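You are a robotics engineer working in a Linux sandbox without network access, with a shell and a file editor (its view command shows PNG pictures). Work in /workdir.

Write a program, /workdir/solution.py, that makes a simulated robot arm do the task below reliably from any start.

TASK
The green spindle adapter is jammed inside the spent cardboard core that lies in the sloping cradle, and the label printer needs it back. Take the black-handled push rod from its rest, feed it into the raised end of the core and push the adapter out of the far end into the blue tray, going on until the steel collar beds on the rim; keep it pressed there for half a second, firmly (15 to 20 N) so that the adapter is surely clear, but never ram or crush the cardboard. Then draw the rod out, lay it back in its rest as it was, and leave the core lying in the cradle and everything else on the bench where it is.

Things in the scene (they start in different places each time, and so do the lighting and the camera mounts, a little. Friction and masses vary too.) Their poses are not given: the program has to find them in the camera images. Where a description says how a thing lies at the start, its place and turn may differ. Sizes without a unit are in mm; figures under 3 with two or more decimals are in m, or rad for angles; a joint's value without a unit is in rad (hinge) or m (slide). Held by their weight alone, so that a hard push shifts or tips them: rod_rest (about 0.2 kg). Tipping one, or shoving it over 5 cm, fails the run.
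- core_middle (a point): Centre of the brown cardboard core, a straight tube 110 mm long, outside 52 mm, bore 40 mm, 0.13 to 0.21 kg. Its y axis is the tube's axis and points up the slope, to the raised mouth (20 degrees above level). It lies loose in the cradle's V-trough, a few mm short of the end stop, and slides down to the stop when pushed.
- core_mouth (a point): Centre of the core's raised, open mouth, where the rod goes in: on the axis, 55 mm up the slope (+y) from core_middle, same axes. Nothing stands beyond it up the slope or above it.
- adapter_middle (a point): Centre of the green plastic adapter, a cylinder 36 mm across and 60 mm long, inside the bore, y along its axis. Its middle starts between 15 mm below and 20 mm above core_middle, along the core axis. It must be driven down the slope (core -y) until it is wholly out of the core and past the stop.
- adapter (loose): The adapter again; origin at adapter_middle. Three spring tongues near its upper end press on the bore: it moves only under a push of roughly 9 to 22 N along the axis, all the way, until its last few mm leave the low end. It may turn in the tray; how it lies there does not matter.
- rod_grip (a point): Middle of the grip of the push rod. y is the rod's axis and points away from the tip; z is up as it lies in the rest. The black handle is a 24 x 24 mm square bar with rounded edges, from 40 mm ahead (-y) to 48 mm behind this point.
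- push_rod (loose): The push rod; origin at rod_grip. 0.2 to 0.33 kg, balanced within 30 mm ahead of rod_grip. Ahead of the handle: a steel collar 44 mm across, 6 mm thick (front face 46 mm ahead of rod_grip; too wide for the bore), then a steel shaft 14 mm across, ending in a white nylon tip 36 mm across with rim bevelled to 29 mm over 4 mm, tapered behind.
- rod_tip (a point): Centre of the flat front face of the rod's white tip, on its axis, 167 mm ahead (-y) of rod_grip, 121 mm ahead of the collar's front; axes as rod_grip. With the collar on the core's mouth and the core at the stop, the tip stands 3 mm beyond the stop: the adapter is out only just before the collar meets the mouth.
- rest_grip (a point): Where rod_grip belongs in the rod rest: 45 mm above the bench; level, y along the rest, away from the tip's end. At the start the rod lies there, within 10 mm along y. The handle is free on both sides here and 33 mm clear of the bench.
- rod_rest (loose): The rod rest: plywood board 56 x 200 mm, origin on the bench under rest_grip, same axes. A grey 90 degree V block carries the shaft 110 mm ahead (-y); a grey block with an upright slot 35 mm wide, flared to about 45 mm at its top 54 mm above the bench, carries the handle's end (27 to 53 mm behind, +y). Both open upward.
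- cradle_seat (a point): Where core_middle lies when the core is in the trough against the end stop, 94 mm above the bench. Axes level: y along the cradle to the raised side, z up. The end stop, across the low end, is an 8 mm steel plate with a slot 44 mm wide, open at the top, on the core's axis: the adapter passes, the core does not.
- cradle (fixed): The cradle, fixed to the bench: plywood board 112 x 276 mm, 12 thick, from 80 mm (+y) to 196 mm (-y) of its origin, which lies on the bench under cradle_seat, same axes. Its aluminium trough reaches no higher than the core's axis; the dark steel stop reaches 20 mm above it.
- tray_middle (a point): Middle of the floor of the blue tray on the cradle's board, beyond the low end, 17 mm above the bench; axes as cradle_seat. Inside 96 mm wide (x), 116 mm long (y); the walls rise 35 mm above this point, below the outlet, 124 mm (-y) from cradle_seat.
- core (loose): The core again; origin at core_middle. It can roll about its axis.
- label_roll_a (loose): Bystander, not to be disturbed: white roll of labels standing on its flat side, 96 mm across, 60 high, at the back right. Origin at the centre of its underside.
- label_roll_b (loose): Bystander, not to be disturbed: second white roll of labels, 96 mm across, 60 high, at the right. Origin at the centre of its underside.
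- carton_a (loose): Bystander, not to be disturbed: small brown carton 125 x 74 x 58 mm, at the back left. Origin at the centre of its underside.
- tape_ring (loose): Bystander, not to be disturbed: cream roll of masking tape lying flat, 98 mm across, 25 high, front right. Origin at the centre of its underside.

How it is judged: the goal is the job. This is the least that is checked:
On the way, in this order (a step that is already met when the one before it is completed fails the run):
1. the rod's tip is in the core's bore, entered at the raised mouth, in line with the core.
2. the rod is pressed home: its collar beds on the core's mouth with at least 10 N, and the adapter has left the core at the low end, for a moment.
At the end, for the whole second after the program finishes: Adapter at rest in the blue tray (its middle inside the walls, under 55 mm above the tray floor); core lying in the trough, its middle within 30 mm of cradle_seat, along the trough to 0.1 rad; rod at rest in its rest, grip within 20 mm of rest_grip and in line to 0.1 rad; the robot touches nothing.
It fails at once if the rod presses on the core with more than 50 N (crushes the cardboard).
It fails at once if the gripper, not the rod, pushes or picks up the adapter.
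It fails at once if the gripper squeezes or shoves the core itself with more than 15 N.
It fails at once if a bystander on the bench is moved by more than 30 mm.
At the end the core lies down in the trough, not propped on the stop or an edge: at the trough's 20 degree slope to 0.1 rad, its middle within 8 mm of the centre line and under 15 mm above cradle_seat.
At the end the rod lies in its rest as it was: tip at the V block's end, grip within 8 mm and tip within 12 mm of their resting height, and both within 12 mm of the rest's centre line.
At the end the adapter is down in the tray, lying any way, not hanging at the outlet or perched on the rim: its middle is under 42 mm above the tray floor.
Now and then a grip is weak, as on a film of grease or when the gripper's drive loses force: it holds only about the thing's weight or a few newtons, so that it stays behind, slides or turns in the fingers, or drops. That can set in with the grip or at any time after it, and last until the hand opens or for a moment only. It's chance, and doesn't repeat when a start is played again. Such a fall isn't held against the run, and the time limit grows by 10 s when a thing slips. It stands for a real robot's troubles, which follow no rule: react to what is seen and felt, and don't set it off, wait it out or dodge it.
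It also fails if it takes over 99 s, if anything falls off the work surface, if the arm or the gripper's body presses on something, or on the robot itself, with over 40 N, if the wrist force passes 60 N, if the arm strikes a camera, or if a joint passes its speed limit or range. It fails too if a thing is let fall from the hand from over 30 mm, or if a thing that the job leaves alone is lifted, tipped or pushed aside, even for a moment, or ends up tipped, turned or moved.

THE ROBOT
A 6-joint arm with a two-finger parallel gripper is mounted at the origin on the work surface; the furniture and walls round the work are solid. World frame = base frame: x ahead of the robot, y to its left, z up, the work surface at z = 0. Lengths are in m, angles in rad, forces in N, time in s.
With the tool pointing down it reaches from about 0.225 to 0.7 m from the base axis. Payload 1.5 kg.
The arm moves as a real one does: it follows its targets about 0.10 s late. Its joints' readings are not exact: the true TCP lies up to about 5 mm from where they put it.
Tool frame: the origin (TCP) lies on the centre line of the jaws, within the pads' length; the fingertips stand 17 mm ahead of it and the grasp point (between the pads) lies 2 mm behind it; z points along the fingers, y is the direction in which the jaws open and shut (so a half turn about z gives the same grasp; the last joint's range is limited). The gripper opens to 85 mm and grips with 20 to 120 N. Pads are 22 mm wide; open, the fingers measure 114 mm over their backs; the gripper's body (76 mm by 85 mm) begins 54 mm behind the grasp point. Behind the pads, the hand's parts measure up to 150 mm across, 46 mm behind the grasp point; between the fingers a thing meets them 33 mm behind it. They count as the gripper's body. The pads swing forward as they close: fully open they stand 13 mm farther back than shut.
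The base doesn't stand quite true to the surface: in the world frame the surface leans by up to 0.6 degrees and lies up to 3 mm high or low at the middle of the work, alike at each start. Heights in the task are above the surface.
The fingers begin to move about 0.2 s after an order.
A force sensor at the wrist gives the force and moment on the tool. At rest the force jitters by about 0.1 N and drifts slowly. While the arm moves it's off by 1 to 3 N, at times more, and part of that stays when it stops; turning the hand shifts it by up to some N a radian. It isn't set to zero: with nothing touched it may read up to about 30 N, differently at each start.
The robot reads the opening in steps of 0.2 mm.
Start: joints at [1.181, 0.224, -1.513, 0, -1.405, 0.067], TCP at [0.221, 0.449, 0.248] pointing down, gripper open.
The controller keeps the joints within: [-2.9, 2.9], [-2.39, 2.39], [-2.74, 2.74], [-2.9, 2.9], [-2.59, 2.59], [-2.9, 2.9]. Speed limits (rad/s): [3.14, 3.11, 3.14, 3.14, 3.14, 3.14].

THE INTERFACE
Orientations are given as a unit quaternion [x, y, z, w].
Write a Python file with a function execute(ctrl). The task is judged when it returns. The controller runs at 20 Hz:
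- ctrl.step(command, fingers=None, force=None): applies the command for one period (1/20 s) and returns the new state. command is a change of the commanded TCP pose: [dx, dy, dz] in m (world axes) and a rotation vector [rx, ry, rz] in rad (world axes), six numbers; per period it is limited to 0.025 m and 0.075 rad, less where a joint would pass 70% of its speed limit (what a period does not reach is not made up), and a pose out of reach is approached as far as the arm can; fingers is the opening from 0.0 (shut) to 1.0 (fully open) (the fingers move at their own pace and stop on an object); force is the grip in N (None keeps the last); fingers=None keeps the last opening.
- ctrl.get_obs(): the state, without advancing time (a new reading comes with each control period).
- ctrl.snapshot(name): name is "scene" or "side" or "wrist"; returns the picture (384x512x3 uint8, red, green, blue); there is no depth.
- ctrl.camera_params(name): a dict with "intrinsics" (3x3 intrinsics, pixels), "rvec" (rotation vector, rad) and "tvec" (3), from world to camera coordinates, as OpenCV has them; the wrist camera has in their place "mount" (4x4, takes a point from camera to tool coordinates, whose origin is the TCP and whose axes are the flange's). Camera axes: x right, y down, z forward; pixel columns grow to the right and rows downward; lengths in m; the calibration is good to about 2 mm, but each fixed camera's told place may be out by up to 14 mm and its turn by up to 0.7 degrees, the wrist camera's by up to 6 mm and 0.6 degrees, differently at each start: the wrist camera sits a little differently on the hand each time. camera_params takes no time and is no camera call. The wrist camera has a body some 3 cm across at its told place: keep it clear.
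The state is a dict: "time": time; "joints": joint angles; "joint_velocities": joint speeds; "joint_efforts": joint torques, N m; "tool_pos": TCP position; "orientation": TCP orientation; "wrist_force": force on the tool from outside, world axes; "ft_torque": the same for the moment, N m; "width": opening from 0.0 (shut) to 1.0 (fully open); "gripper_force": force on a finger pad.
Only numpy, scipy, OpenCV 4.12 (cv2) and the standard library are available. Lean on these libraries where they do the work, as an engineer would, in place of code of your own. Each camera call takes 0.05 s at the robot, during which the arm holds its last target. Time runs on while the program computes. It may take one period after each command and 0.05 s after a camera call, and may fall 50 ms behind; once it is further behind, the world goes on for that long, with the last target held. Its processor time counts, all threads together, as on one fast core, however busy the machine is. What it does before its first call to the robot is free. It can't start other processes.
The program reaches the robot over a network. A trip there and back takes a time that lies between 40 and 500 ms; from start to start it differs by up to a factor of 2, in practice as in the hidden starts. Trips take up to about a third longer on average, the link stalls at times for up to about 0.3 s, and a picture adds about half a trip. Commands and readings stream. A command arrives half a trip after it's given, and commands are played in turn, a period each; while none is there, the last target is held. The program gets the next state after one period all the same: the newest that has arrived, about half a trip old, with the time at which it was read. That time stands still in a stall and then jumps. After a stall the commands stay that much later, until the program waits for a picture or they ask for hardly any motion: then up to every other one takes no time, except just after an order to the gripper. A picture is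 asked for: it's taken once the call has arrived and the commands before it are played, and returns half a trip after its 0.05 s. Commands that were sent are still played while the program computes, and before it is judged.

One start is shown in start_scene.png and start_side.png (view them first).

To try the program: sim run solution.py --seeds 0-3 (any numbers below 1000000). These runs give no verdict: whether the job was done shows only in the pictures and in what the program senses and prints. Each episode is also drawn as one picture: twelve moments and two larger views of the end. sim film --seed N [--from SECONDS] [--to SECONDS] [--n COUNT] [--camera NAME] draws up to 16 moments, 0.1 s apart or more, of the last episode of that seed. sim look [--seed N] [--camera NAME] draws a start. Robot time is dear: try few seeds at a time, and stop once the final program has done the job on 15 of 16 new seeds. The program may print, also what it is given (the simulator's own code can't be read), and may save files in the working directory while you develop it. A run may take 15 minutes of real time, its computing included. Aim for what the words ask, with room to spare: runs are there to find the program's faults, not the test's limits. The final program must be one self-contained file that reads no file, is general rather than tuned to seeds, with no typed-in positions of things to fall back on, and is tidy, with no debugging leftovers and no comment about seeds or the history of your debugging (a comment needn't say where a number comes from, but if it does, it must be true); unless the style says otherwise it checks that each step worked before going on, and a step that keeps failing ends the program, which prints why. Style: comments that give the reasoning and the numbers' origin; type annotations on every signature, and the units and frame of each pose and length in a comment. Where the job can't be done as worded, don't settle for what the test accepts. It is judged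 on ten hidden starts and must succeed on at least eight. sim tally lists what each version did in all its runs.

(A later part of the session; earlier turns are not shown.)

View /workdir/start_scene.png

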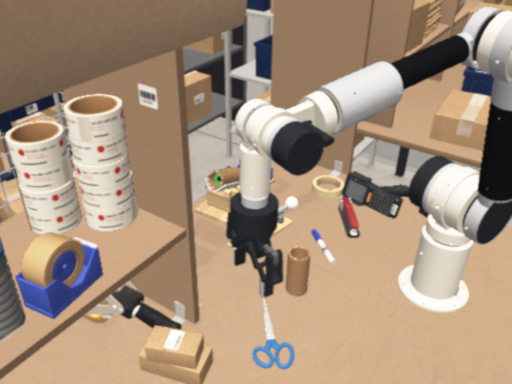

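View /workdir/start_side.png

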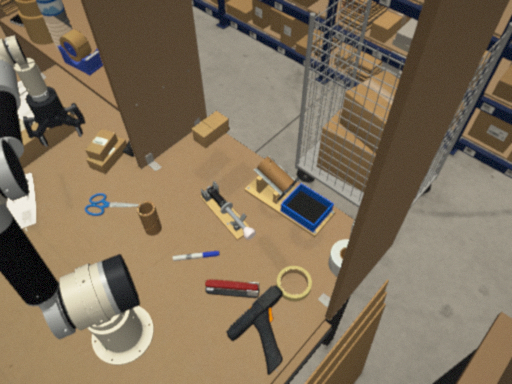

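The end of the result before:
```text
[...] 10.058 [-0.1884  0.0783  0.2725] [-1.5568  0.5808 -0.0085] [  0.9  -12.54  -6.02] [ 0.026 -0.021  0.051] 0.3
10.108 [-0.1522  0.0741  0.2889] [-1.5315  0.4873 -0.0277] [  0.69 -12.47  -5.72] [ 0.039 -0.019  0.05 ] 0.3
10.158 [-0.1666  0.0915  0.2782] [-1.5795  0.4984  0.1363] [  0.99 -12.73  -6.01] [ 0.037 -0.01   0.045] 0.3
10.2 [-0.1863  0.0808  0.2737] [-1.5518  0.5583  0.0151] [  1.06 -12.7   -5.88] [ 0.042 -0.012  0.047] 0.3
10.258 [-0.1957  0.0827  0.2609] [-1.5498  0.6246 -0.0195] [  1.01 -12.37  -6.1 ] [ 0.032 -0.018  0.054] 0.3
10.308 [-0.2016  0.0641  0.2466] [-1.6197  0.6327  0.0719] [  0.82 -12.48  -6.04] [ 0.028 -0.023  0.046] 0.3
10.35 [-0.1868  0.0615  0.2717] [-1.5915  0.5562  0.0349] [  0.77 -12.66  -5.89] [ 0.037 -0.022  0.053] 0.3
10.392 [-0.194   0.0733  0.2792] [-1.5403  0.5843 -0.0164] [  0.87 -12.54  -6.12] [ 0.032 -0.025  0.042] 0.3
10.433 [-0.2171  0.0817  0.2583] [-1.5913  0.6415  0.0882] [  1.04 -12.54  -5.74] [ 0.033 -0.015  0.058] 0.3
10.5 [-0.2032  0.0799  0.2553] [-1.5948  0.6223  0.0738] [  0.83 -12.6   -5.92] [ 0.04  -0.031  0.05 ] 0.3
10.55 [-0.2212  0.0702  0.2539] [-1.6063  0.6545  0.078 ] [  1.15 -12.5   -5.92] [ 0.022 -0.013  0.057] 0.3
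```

```bash
cd /workdir; cat > co.py <<'E'
import pickle,numpy as np,cv2,time
from scipy.spatial.transform import Rotation as R
D=pickle.load(open('d/p0.pkl','rb'))
p=D['side'][0];Rm=R.from_rotvec(p['rvec']).as_matrix()
out=[]
for i in range(5,17):
    im=cv2.imread(f'pics/look_{i}.png')
    cell=.002;x0,y0=.2,-.35
    H=p['intrinsics']@np.c_[Rm[:,0]*cell,Rm[:,1]*cell,Rm@[x0,y0,.048]+p['tvec']]
    out.append(cv2.warpPerspective(im,H,(270,380),flags=cv2.INTER_LINEAR|cv2.WARP_INVERSE_MAP)[::-1])
cv2.imwrite('m.png',np.vstack([np.hstack(out[:6]),np.hstack(out[6:])]))
E
python3 co.py
```

View /workdir/m.png

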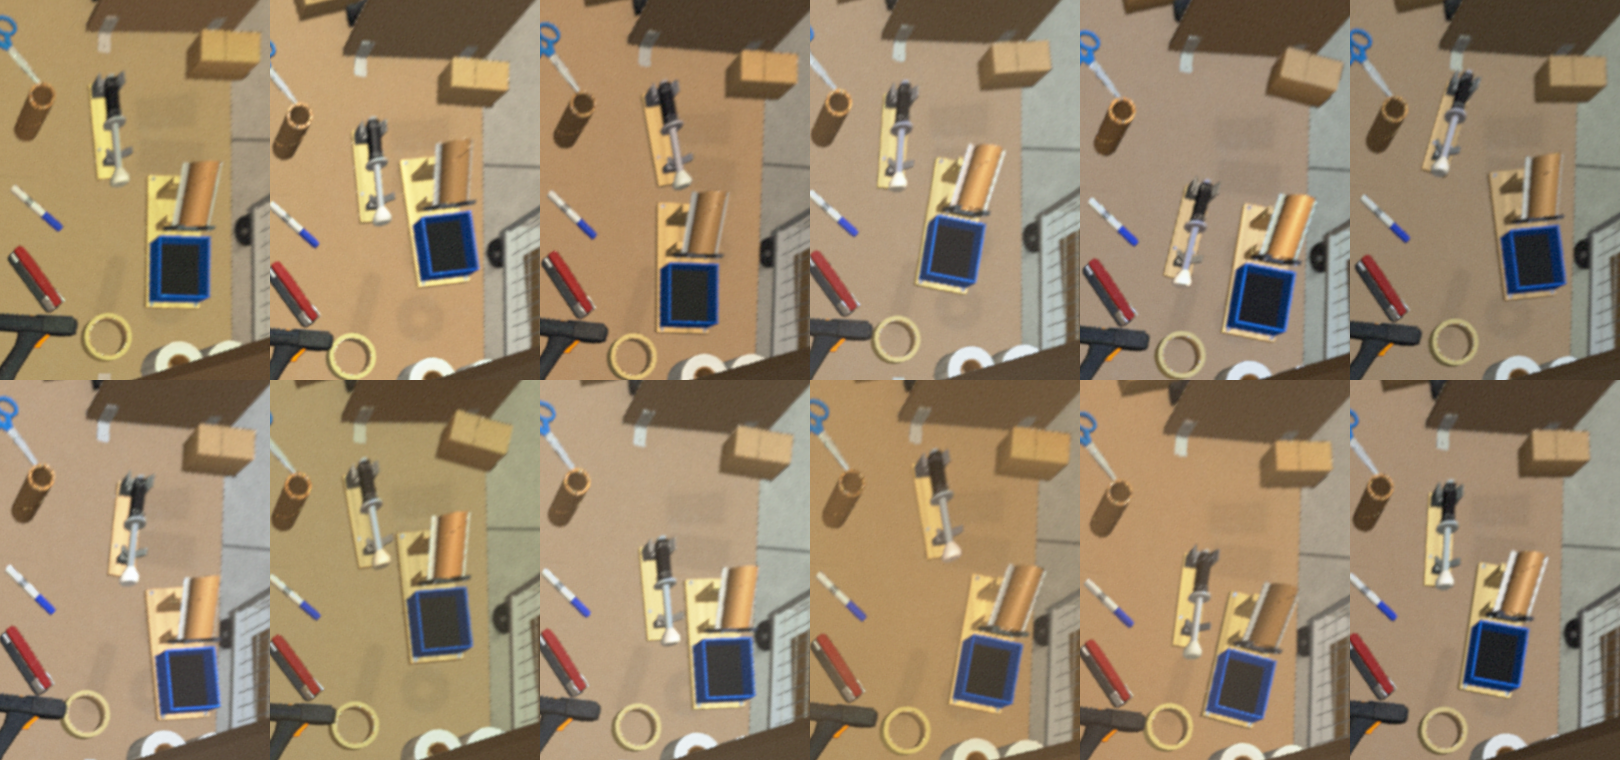

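```bash
cd /workdir; cat > vis.py <<'E'
from __future__ import annotations

from dataclasses import dataclass
from itertools import product
from typing import Any, Callable, Sequence

import cv2
import numpy as np
from scipy.optimize import least_squares
from scipy.spatial import ConvexHull

Array = np.ndarray
MM = 1e-3
SLOPE = np.radians(20)

def pose(xyz: Sequence[float] = (0, 0, 0), rotvec: Sequence[float] = (0, 0, 0)) -> Array:
    out = np.eye(4)
    out[:3, :3] = cv2.Rodrigues(np.asarray(rotvec, float))[0]
    out[:3, 3] = xyz
    return out

def inverse(t: Array) -> Array:
    out = np.eye(4)
    out[:3, :3] = t[:3, :3].T
    out[:3, 3] = -t[:3, :3].T @ t[:3, 3]
    return out

def apply(t: Array, points: Array) -> Array:
    return points @ t[:3, :3].T + t[:3, 3]

def flat(x: float, y: float, yaw: float) -> Array:
    return pose((x, y, 0), (0, 0, yaw))

class Solid:
    def __init__(self, corners: Array, drawn: bool = True, hides: bool = True) -> None:
        hull = ConvexHull(corners)
        self.drawn, self.hides = drawn, hides
        self.planes = np.unique(hull.equations.round(7), axis=0)
        face, k = np.nonzero(hull.neighbors > np.arange(len(hull.neighbors))[:, None])
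        first, second = hull.equations[face], hull.equations[hull.neighbors[face, k]]
        bend = np.sum(first[:, :3] * second[:, :3], axis=1)
        real = bend < 0.9999
        self.start = corners[hull.simplices[face, (k + 1) % 3]][real]
        self.end = corners[hull.simplices[face, (k + 2) % 3]][real]
        self.first, self.second, self.sharp = first[real], second[real], bend[real] < 0.5

    def edges(self, eye: Array, spacing: float) -> tuple[Array, Array]:
        a, b = self.first @ np.r_[eye, 1] > 0, self.second @ np.r_[eye, 1] > 0
        seen = (a != b) | (self.sharp & a)
        start, run = self.start[seen], (self.end - self.start)[seen]
        length = np.linalg.norm(run, axis=1)
        total = np.cumsum(length)
        at = np.arange(spacing / 2, total[-1], spacing)
        i = np.searchsorted(total, at)
        along = run[i] / length[i, None]
        return start[i] + along * (at - total[i] + length[i])[:, None], along

    def blocks(self, eye: Array, points: Array) -> Array:
        near = self.planes @ np.r_[eye, 1] + 0.3 * MM
        far = points @ self.planes[:, :3].T + self.planes[:, 3] + 0.3 * MM
        cross = near / (near - far + 1e-12)
        enter = np.where(far < near, cross, 0).max(axis=1)
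        leave = np.where(far >= near, cross, 1).min(axis=1)
        return np.maximum(enter, 0) < np.minimum(leave, 1)

def box(x, y, z, frame=np.eye(4), **kind):
    return Solid(apply(frame, np.array(list(product(x, y, z)), float) * MM), **kind)

def turned(profile, **kind):
    turn = np.linspace(0, 2 * np.pi, 36, endpoint=False)
    return Solid(np.array([(r * np.cos(a), y, r * np.sin(a)) for y, r in profile for a in turn]) * MM, **kind)

def bar(half, rounding, y):
    turn = np.radians(np.arange(0, 360, 22.5) + 11.25)
    c=np.c_[np.cos(turn),np.sin(turn)]
    ring = np.sign(c) * (half - rounding) + c * rounding/np.cos(np.radians(11.25))
    return Solid(np.array([(x, end, z) for end in y for x, z in ring]) * MM)

SEAT = pose((0, 0, 0.094), (SLOPE, 0, 0))
ROD = [bar(12, 4, (-40, 48)), turned([(-46, 22), (-40, 22)]), turned([(-141, 7), (-46, 7)]),
       turned([(-167, 14.5), (-163, 18), (-159, 18), (-139, 7)])]
REST = [box((-28, 28), (-138, 62), (0, 10))]
CORE = [turned([(-55, 26), (55, 26)]), turned([(54.9, 20), (55, 20)], hides=False)]
CRADLE = [box((-56, 56), (-196, 80), (0, 12)),
          box((-51, -48), (-185, -63), (12, 52)), box((48, 51), (-185, -63), (12, 52)),
          box((-51, 51), (-185, -182), (12, 52)), box((-51, 51), (-66, -63), (12, 52))]

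@dataclass
class View:
    image: Array
    intrinsics: Array
    tool: Array
    mount: Array
    def pixels(self, points):
        p = points @ self.intrinsics.T
        return p[..., :2] / p[..., 2:]
    def clear(self, uv):
        u,v=uv[...,0],uv[...,1]
        return (u>3)&(u<508)&(v>3)&((v<250)|((v<345)&(abs(u-250)<70)))

def outline(view, bodies, placed, spacing=3*MM):
    """bodies: list of models; placed: camera<-body"""
    out = []
    for body, t in zip(bodies, placed):
        eye = inverse(t)[:3, 3]
        points, along = map(np.vstack, zip(*[s.edges(eye, spacing) for s in body if s.drawn]))
        in_camera = apply(t, points)
        keep = (in_camera[:, 2] > 0.03) & view.clear(view.pixels(in_camera))
        for other, u in zip(bodies, placed):
            back = inverse(u)
            for solid in other:
                if solid.hides:
                    keep[keep] = ~solid.blocks(back[:3, 3], apply(back, in_camera[keep]))
        points, along = points[keep], along[keep]
        uv = view.pixels(apply(t, points))
        tangent = view.pixels(apply(t, points + along * MM)) - uv
        tangent /= np.linalg.norm(tangent, axis=1, keepdims=True) + 1e-12
        out.append((points, uv, tangent[:, ::-1] * [1, -1]))
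    return out

def find_edges(view, uv, normal, reach):
    steps = np.arange(-reach - 1.5, reach + 1.51, 0.5)
    line = uv[:, None] + steps[None, :, None] * normal[:, None]
    side = (normal[:, ::-1] * [1, -1])[:, None]
    profile = sum(cv2.remap(view.image, (line + k * side).astype(np.float32), None, cv2.INTER_CUBIC, borderMode=cv2.BORDER_REPLICATE) for k in (-1, 0, 1)) / 3
    slope = np.linalg.norm(profile[:, 3:] - profile[:, :-3], axis=2) / 1.5
    at = (steps[3:] + steps[:-3])[1:-1] / 2
    left, mid, right = slope[:, :-2], slope[:, 1:-1], slope[:, 2:]
    merit = np.where((mid >= left) & (mid > right) & (mid > 5), np.sqrt(mid) * np.exp(-(at / reach) ** 2), 0)
    row, k = np.arange(len(uv)), merit.argmax(axis=1)
    l, m, r = left[row, k], mid[row, k], right[row, k]
    return at[k] + 0.25 * (l - r) / np.minimum(l - 2 * m + r, -1e-6), merit[row, k] > 0

def fit(views, bodies, place, x, sigma, reaches=(5, 3, 2, 1.5), mean=None):
    mean = np.zeros_like(x) if mean is None else mean
    for reach in reaches:
        marks = []
        for i, (view, placed) in enumerate(zip(views, place(x))):
            for j, (points, uv, normal) in enumerate(outline(view, bodies, placed)):
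                if len(points):
                    shift, found = find_edges(view, uv, normal, reach)
                    marks.append((i, j, points[found], normal[found], (np.sum(uv * normal, axis=1) + shift)[found], len(points)))
        def misses(x):
            placed = place(x)
            return [np.sum(views[i].pixels(apply(placed[i][j], p)) * n, axis=1) - d for i, j, p, n, d, _ in marks]
        def residual(z):
            miss = np.concatenate(misses(mean+z*sigma)) / (reach / 4)
            return np.r_[0.5 * np.sign(miss) * np.sqrt(np.log1p(miss ** 2)), z]
        x = mean+sigma*least_squares(residual, (x-mean)/sigma, max_nfev=3, diff_step=None).x
    return x, [(i,j,n,round(np.sum(abs(m)<0.7)/n,2),round(np.median(abs(m)),2) if len(m) else 0) for m,(i,j,_,_,_,n) in zip(misses(x),marks)]

def draw(view,bodies,placed,z=3):
    im=cv2.resize(view.image[...,::-1].clip(0,255).astype(np.uint8),None,fx=z,fy=z,interpolation=cv2.INTER_CUBIC)
    for p,uv,n in outline(view,bodies,placed,2*MM):
        for u in uv: cv2.circle(im,tuple((((u+.5)*z-.5)*16).astype(int).tolist()),14,(0,0,255),-1,cv2.LINE_AA,4)
    return im
E
cat > t1.py <<'E'
from vis import *
import pickle,time
from scipy.spatial.transform import Rotation as R
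np.set_printoptions(precision=4,suppress=True,linewidth=170)
log,V=pickle.load(open('d/p1.pkl','rb'))
views=[View(im.astype(np.float32),p['intrinsics'],pose(o['tool_pos'],R.from_quat(o['orientation']).as_rotvec()),p['mount']) for n,p,im,o in V if n=='wrist'][:5]
def tri(obs,T=np.eye(4),cams=None):
    A=np.zeros((3,3));b=np.zeros(3)
    for i,u,v in obs:
        c=cams[i] if cams else views[i].tool@views[i].mount
        d=c[:3,:3]@np.linalg.solve(views[i].intrinsics,[u,v,1]);d/=np.linalg.norm(d);M=np.eye(3)-np.outer(d,d);A+=M;b+=M@c[:3,3]
    return apply(inverse(T),np.linalg.solve(A,b))
if __name__=='__main__':
    k=512/909
    f=lambda i,u,v:(i,(u-909*(i%2))*k,(v-681.3*(i//2))*k)
    print('tip',tri([f(0,520,308),f(1,1400,502),f(4,425,1436)]),'collar',tri([f(0,333,323),f(2,657,1137),f(4,422,1728)]))
    print('mouth',tri([f(0,530,76),f(1,1400,315),f(2,396,958)]))
E
python3 t1.py
```

```text
tip [0.4437 0.0586 0.0531] collar [0.4324 0.1818 0.0434]
mouth [0.5716 0.0646 0.1132]
```

```bash
cd /workdir; cat > t2.py <<'E'
from t1 import *
def world(x):
    bench=pose((.5,.1,x[6]),(x[7],x[8],0))@pose((-.5,-.1,0))
    cr=bench@flat(*x[9:12]); re=bench@flat(*x[13:16])
    return [cr,cr@SEAT@pose((0,x[12],0)),re,re@pose((x[16],x[17],.045+x[19]),(x[20],0,x[18]))]
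def place(x):
    W=world(x);m=pose(x[:3],x[3:6])
    out=[]
    for i,v in enumerate(views):
        e=x[21+6*i:27+6*i]
        c=inverse(v.tool@pose(e[:3],e[3:])@v.mount@m); out.append([c@w for w in W])
    return out
x0=np.zeros(21+6*len(views));x0[9:12]=.571,.011,-.01;x0[13:16]=.4285,.225,.09;x0[12]=.003
sig=np.r_[[.004]*3,[.006]*3,.005,.007,.007,.02,.02,.1,.003,.02,.02,.1,.003,.007,.02,.0007,.005,([.0004]*3+[.001]*3)*len(views)]
B=[CRADLE,CORE,REST,ROD]
t=time.time();x,st=fit(views,B,place,x0,sig,(12,10,8,5,3,2,1.5),x0);print(time.time()-t,x[:21],x[21:].reshape(-1,6),st,sep='\n')
ims=[draw(v,B,p,2) for v,p in zip(views,place(x))]
cv2.imwrite('m.png',np.vstack([np.hstack([ims[0],ims[1]]),np.hstack([ims[3],ims[4]])]))
cams=[inverse(p[0]@inverse(world(x)[0])) for p in place(x)]
pickle.dump((x,world(x),cams),open('d/fit1.pkl','wb'))
E
python3 t2.py
```

View /workdir/m.png

```text
0.9786477088928223
[ 0.0041 -0.0002 -0.0034  0.0033  0.0004 -0.0014 -0.003  -0.0162  0.001   0.5708  0.0095 -0.0206 -0.0005  0.4254  0.2249  0.0894 -0.     -0.0036  0.0017  0.0007  0.0029]
[[-0.0003 -0.0001  0.0003  0.0005  0.0001  0.0002]
 [ 0.0004  0.0001  0.0004 -0.0003  0.      0.0017]
 [ 0.0007 -0.0005 -0.0004  0.0004  0.0014 -0.0006]
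 [ 0.     -0.0002 -0.0002 -0.0004 -0.0001 -0.0003]
 [-0.0008  0.0008 -0.     -0.0001 -0.0013 -0.001 ]]
[(0, 0, 512, np.float64(0.46), np.float64(0.66)), (0, 1, 215, np.float64(0.82), np.float64(0.27)), (0, 2, 242, np.float64(0.59), np.float64(0.45)), (0, 3, 251, np.float64(0.64), np.float64(0.45)), (1, 0, 535, np.float64(0.48), np.float64(0.64)), (1, 1, 215, np.float64(0.88), np.float64(0.21)), (1, 2, 100, np.float64(0.85), np.float64(0.51)), (1, 3, 96, np.float64(0.72), np.float64(0.36)), (2, 0, 242, np.float64(0.49), np.float64(0.56)), (2, 1, 193, np.float64(0.77), np.float64(0.18)), (2, 2, 133, np.float64(0.7), np.float64(0.33)), (2, 3, 118, np.float64(0.59), np.float64(0.46)), (3, 0, 98, np.float64(0.62), np.float64(0.26)), (3, 1, 99, np.float64(1.0), np.float64(0.16)), (3, 2, 169, np.float64(0.88), np.float64(0.32)), (3, 3, 195, np.float64(0.62), np.float64(0.47)), (4, 0, 94, np.float64(0.65), np.float64(0.21)), (4, 1, 45, np.float64(0.31), np.float64(0.94)), (4, 2, 157, np.float64(0.45), np.float64(0.68)), (4, 3, 249, np.float64(0.67), np.float64(0.36))]
```

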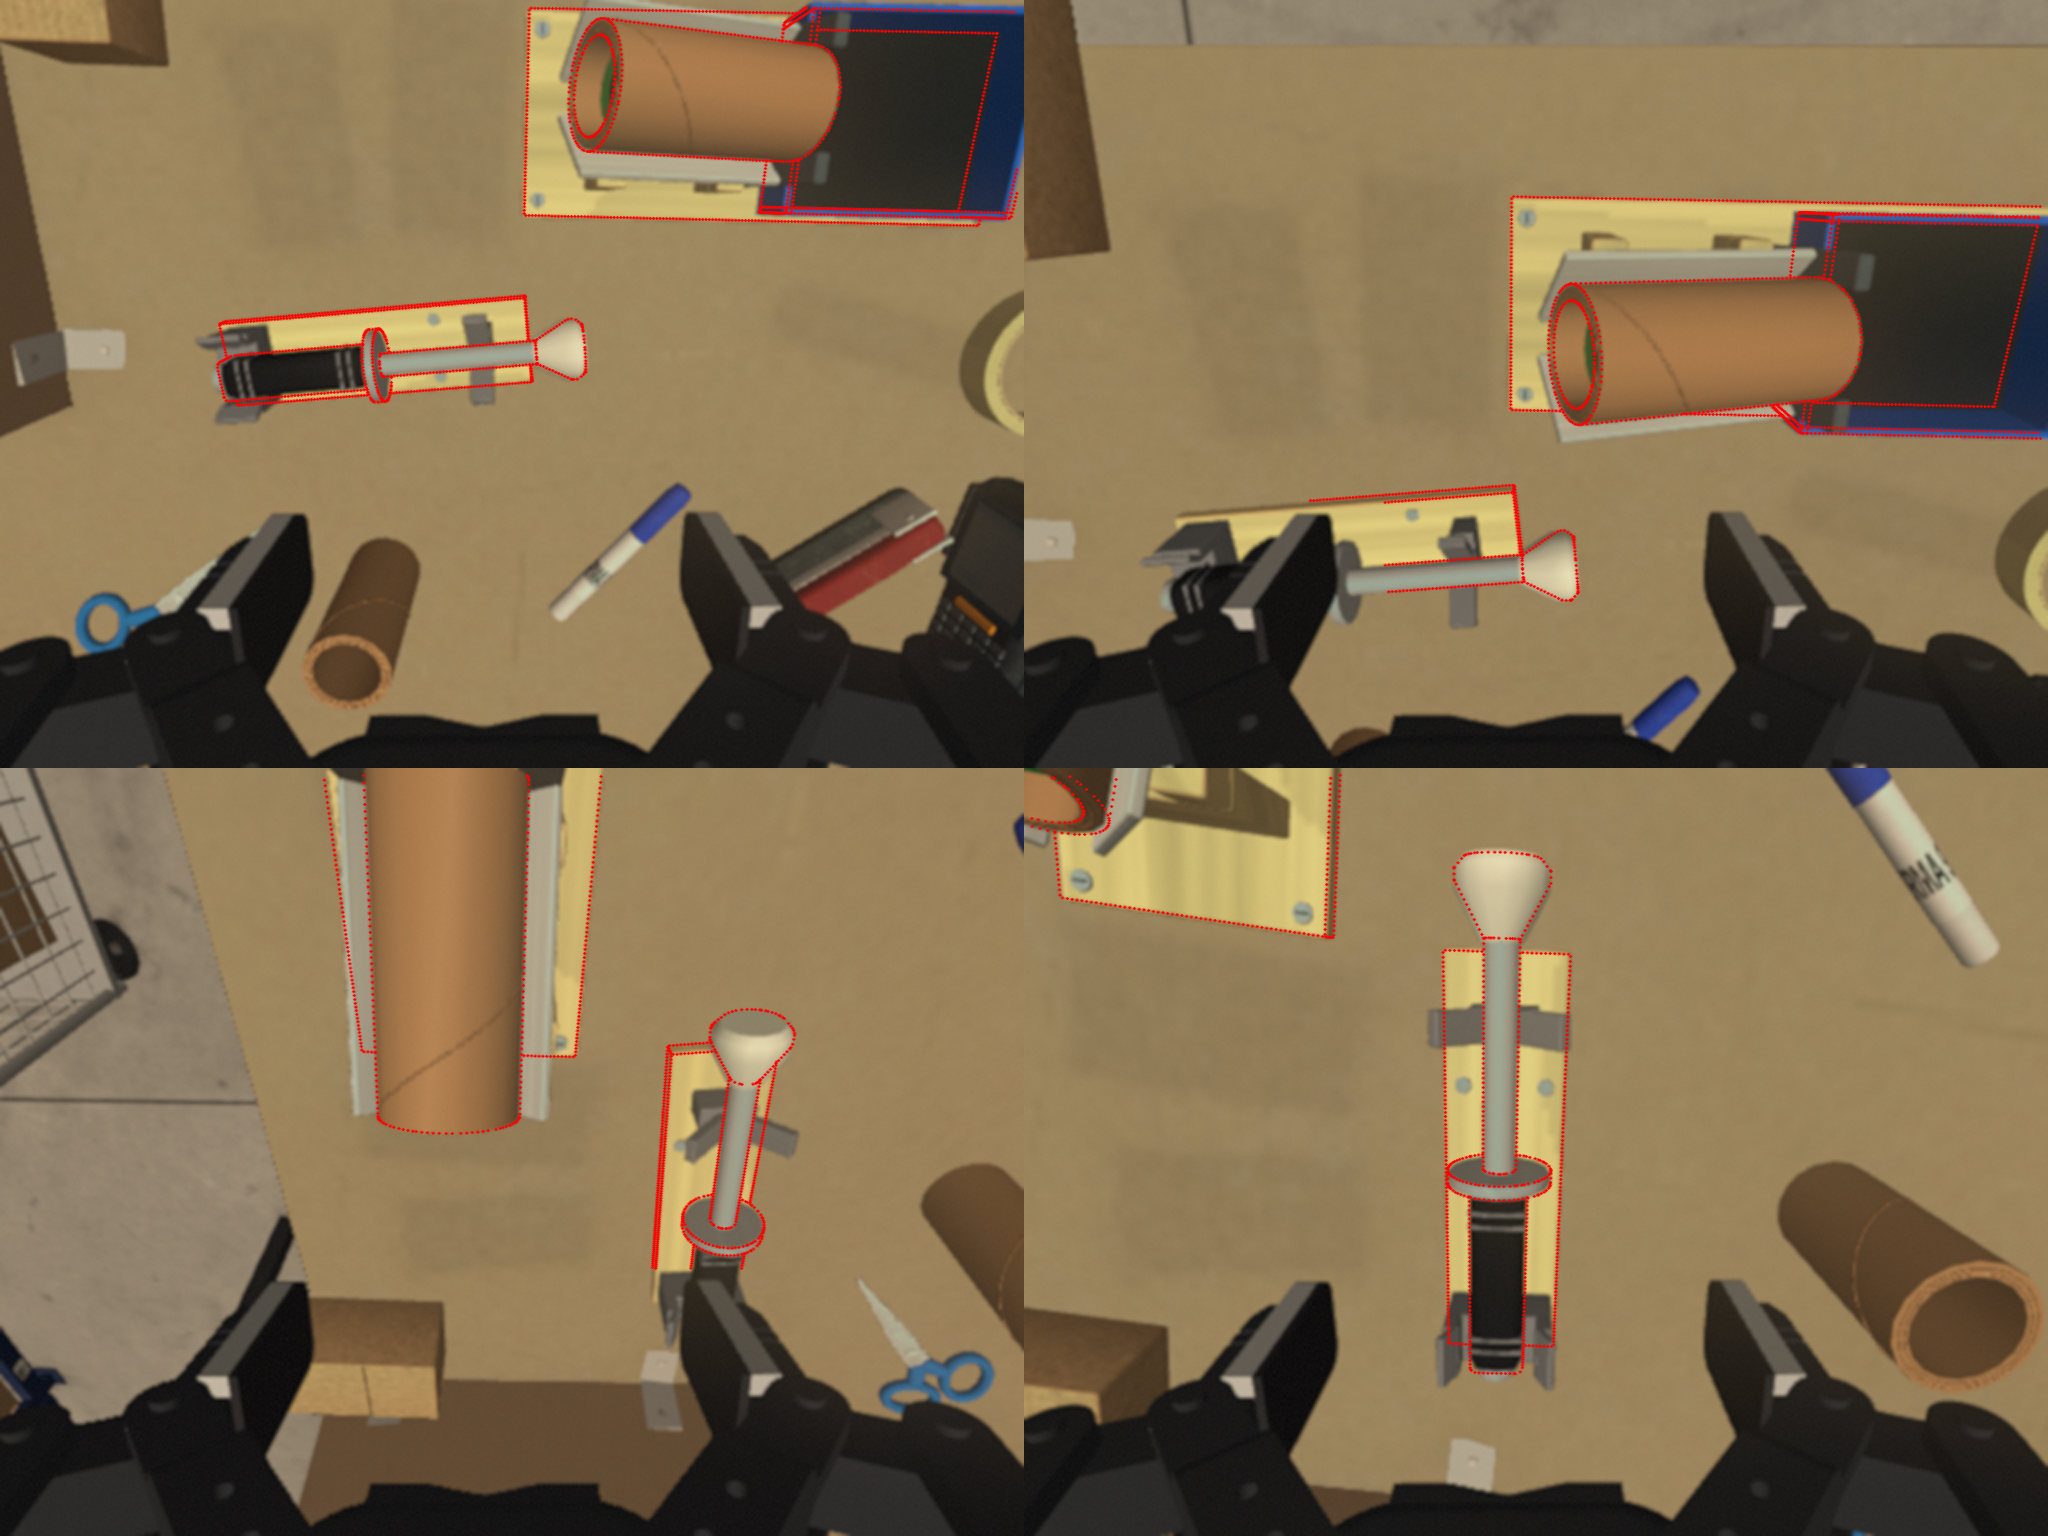

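```bash
cd /workdir; cat > t3.py <<'E'
from t1 import *
x,W,cams=pickle.load(open('d/fit1.pkl','rb'))
def plates(t,a,b,y0,y1,r,frame):
    return [box(np.array([r,r+t])*s,(y0,y1),(a,b),frame@pose(rotvec=(0,s*np.pi/4,0))) for s in (1,-1)]
def score(body,w):
    s=0
    for v,c in zip(views,cams):
        bodies=[body,CORE,ROD];pl=[inverse(c)@k for k in (w,W[1],W[3])]
        p,uv,n=outline(v,bodies,pl,2*MM)[0]
        if len(p):
            d,ok=find_edges(v,uv,n,3); s+=np.sum(ok*np.exp(-d**2/1.0)-.35)
    return s
def tune(f,p,w):
    p=np.array(p,float)
    for it in range(3):
        for k in range(len(p)):
            c=[p+np.eye(len(p))[k]*d for d in np.arange(-4,4.1,.5)/(1 if it<2 else 2)]
            def sc(q):
                try: return score(f(q),w)
                except Exception: return -1e9
            p=max(c,key=sc)
    print(p,score(f(p),w));return f(p)
tr=tune(lambda p:plates(*p,26,SEAT),[4,-20,22,-55,55],W[0])
tray=tune(lambda p:[box((-48-p[0],-48),(-182-p[0],-66+p[0]),(12,52)),box((48+p[0],48),(-182-p[0],-66+p[0]),(12,52)),box((-48-p[0],48+p[0]),(-182-p[0],-182),(12,52)),box((-48-p[0],48+p[0]),(-66+p[0],-66),(12,52))],[3],W[0])
re=tune(lambda p:[box((-28,28),(p[0],p[0]+200),(0,p[1]))],[-138,10],W[2])
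vb=tune(lambda p:plates(*p,7,pose((0,0,.045))),[5,-7,25,-116,-104],W[2])
st=tune(lambda p:[box((s*22,s*p[0]),(-63,-55),(p[1],20),SEAT) for s in (1,-1)],[38,-40],W[0])
sl=[box((s*17.5,s*26),(27,53),(10,54)) for s in (1,-1)]
B=[CRADLE[:1]+tr+tray+st,CORE,re+vb+sl,ROD]
ims=[draw(v,B,[inverse(c)@w for w in W],3) for v,c in zip(views,cams)]
cv2.imwrite('m.png',np.vstack([np.hstack([ims[0][:700,250:1536-250],ims[1][200:900,600:]]),np.hstack([ims[3][:700,400:1436],ims[4][250:950,300:1236]])]))
E
python3 t3.py
```

View /workdir/m.png

```text
[  4.5 -17.   22.  -55.   57. ] 470.32429390352223
[3.75] 303.3080488500717
[-138.      8.75] 399.8716373945731
[   5.5    -3.25   26.25 -116.25 -102.  ] 207.9402939879777
[ 36.75 -48.5 ] 33.18872168476604
```

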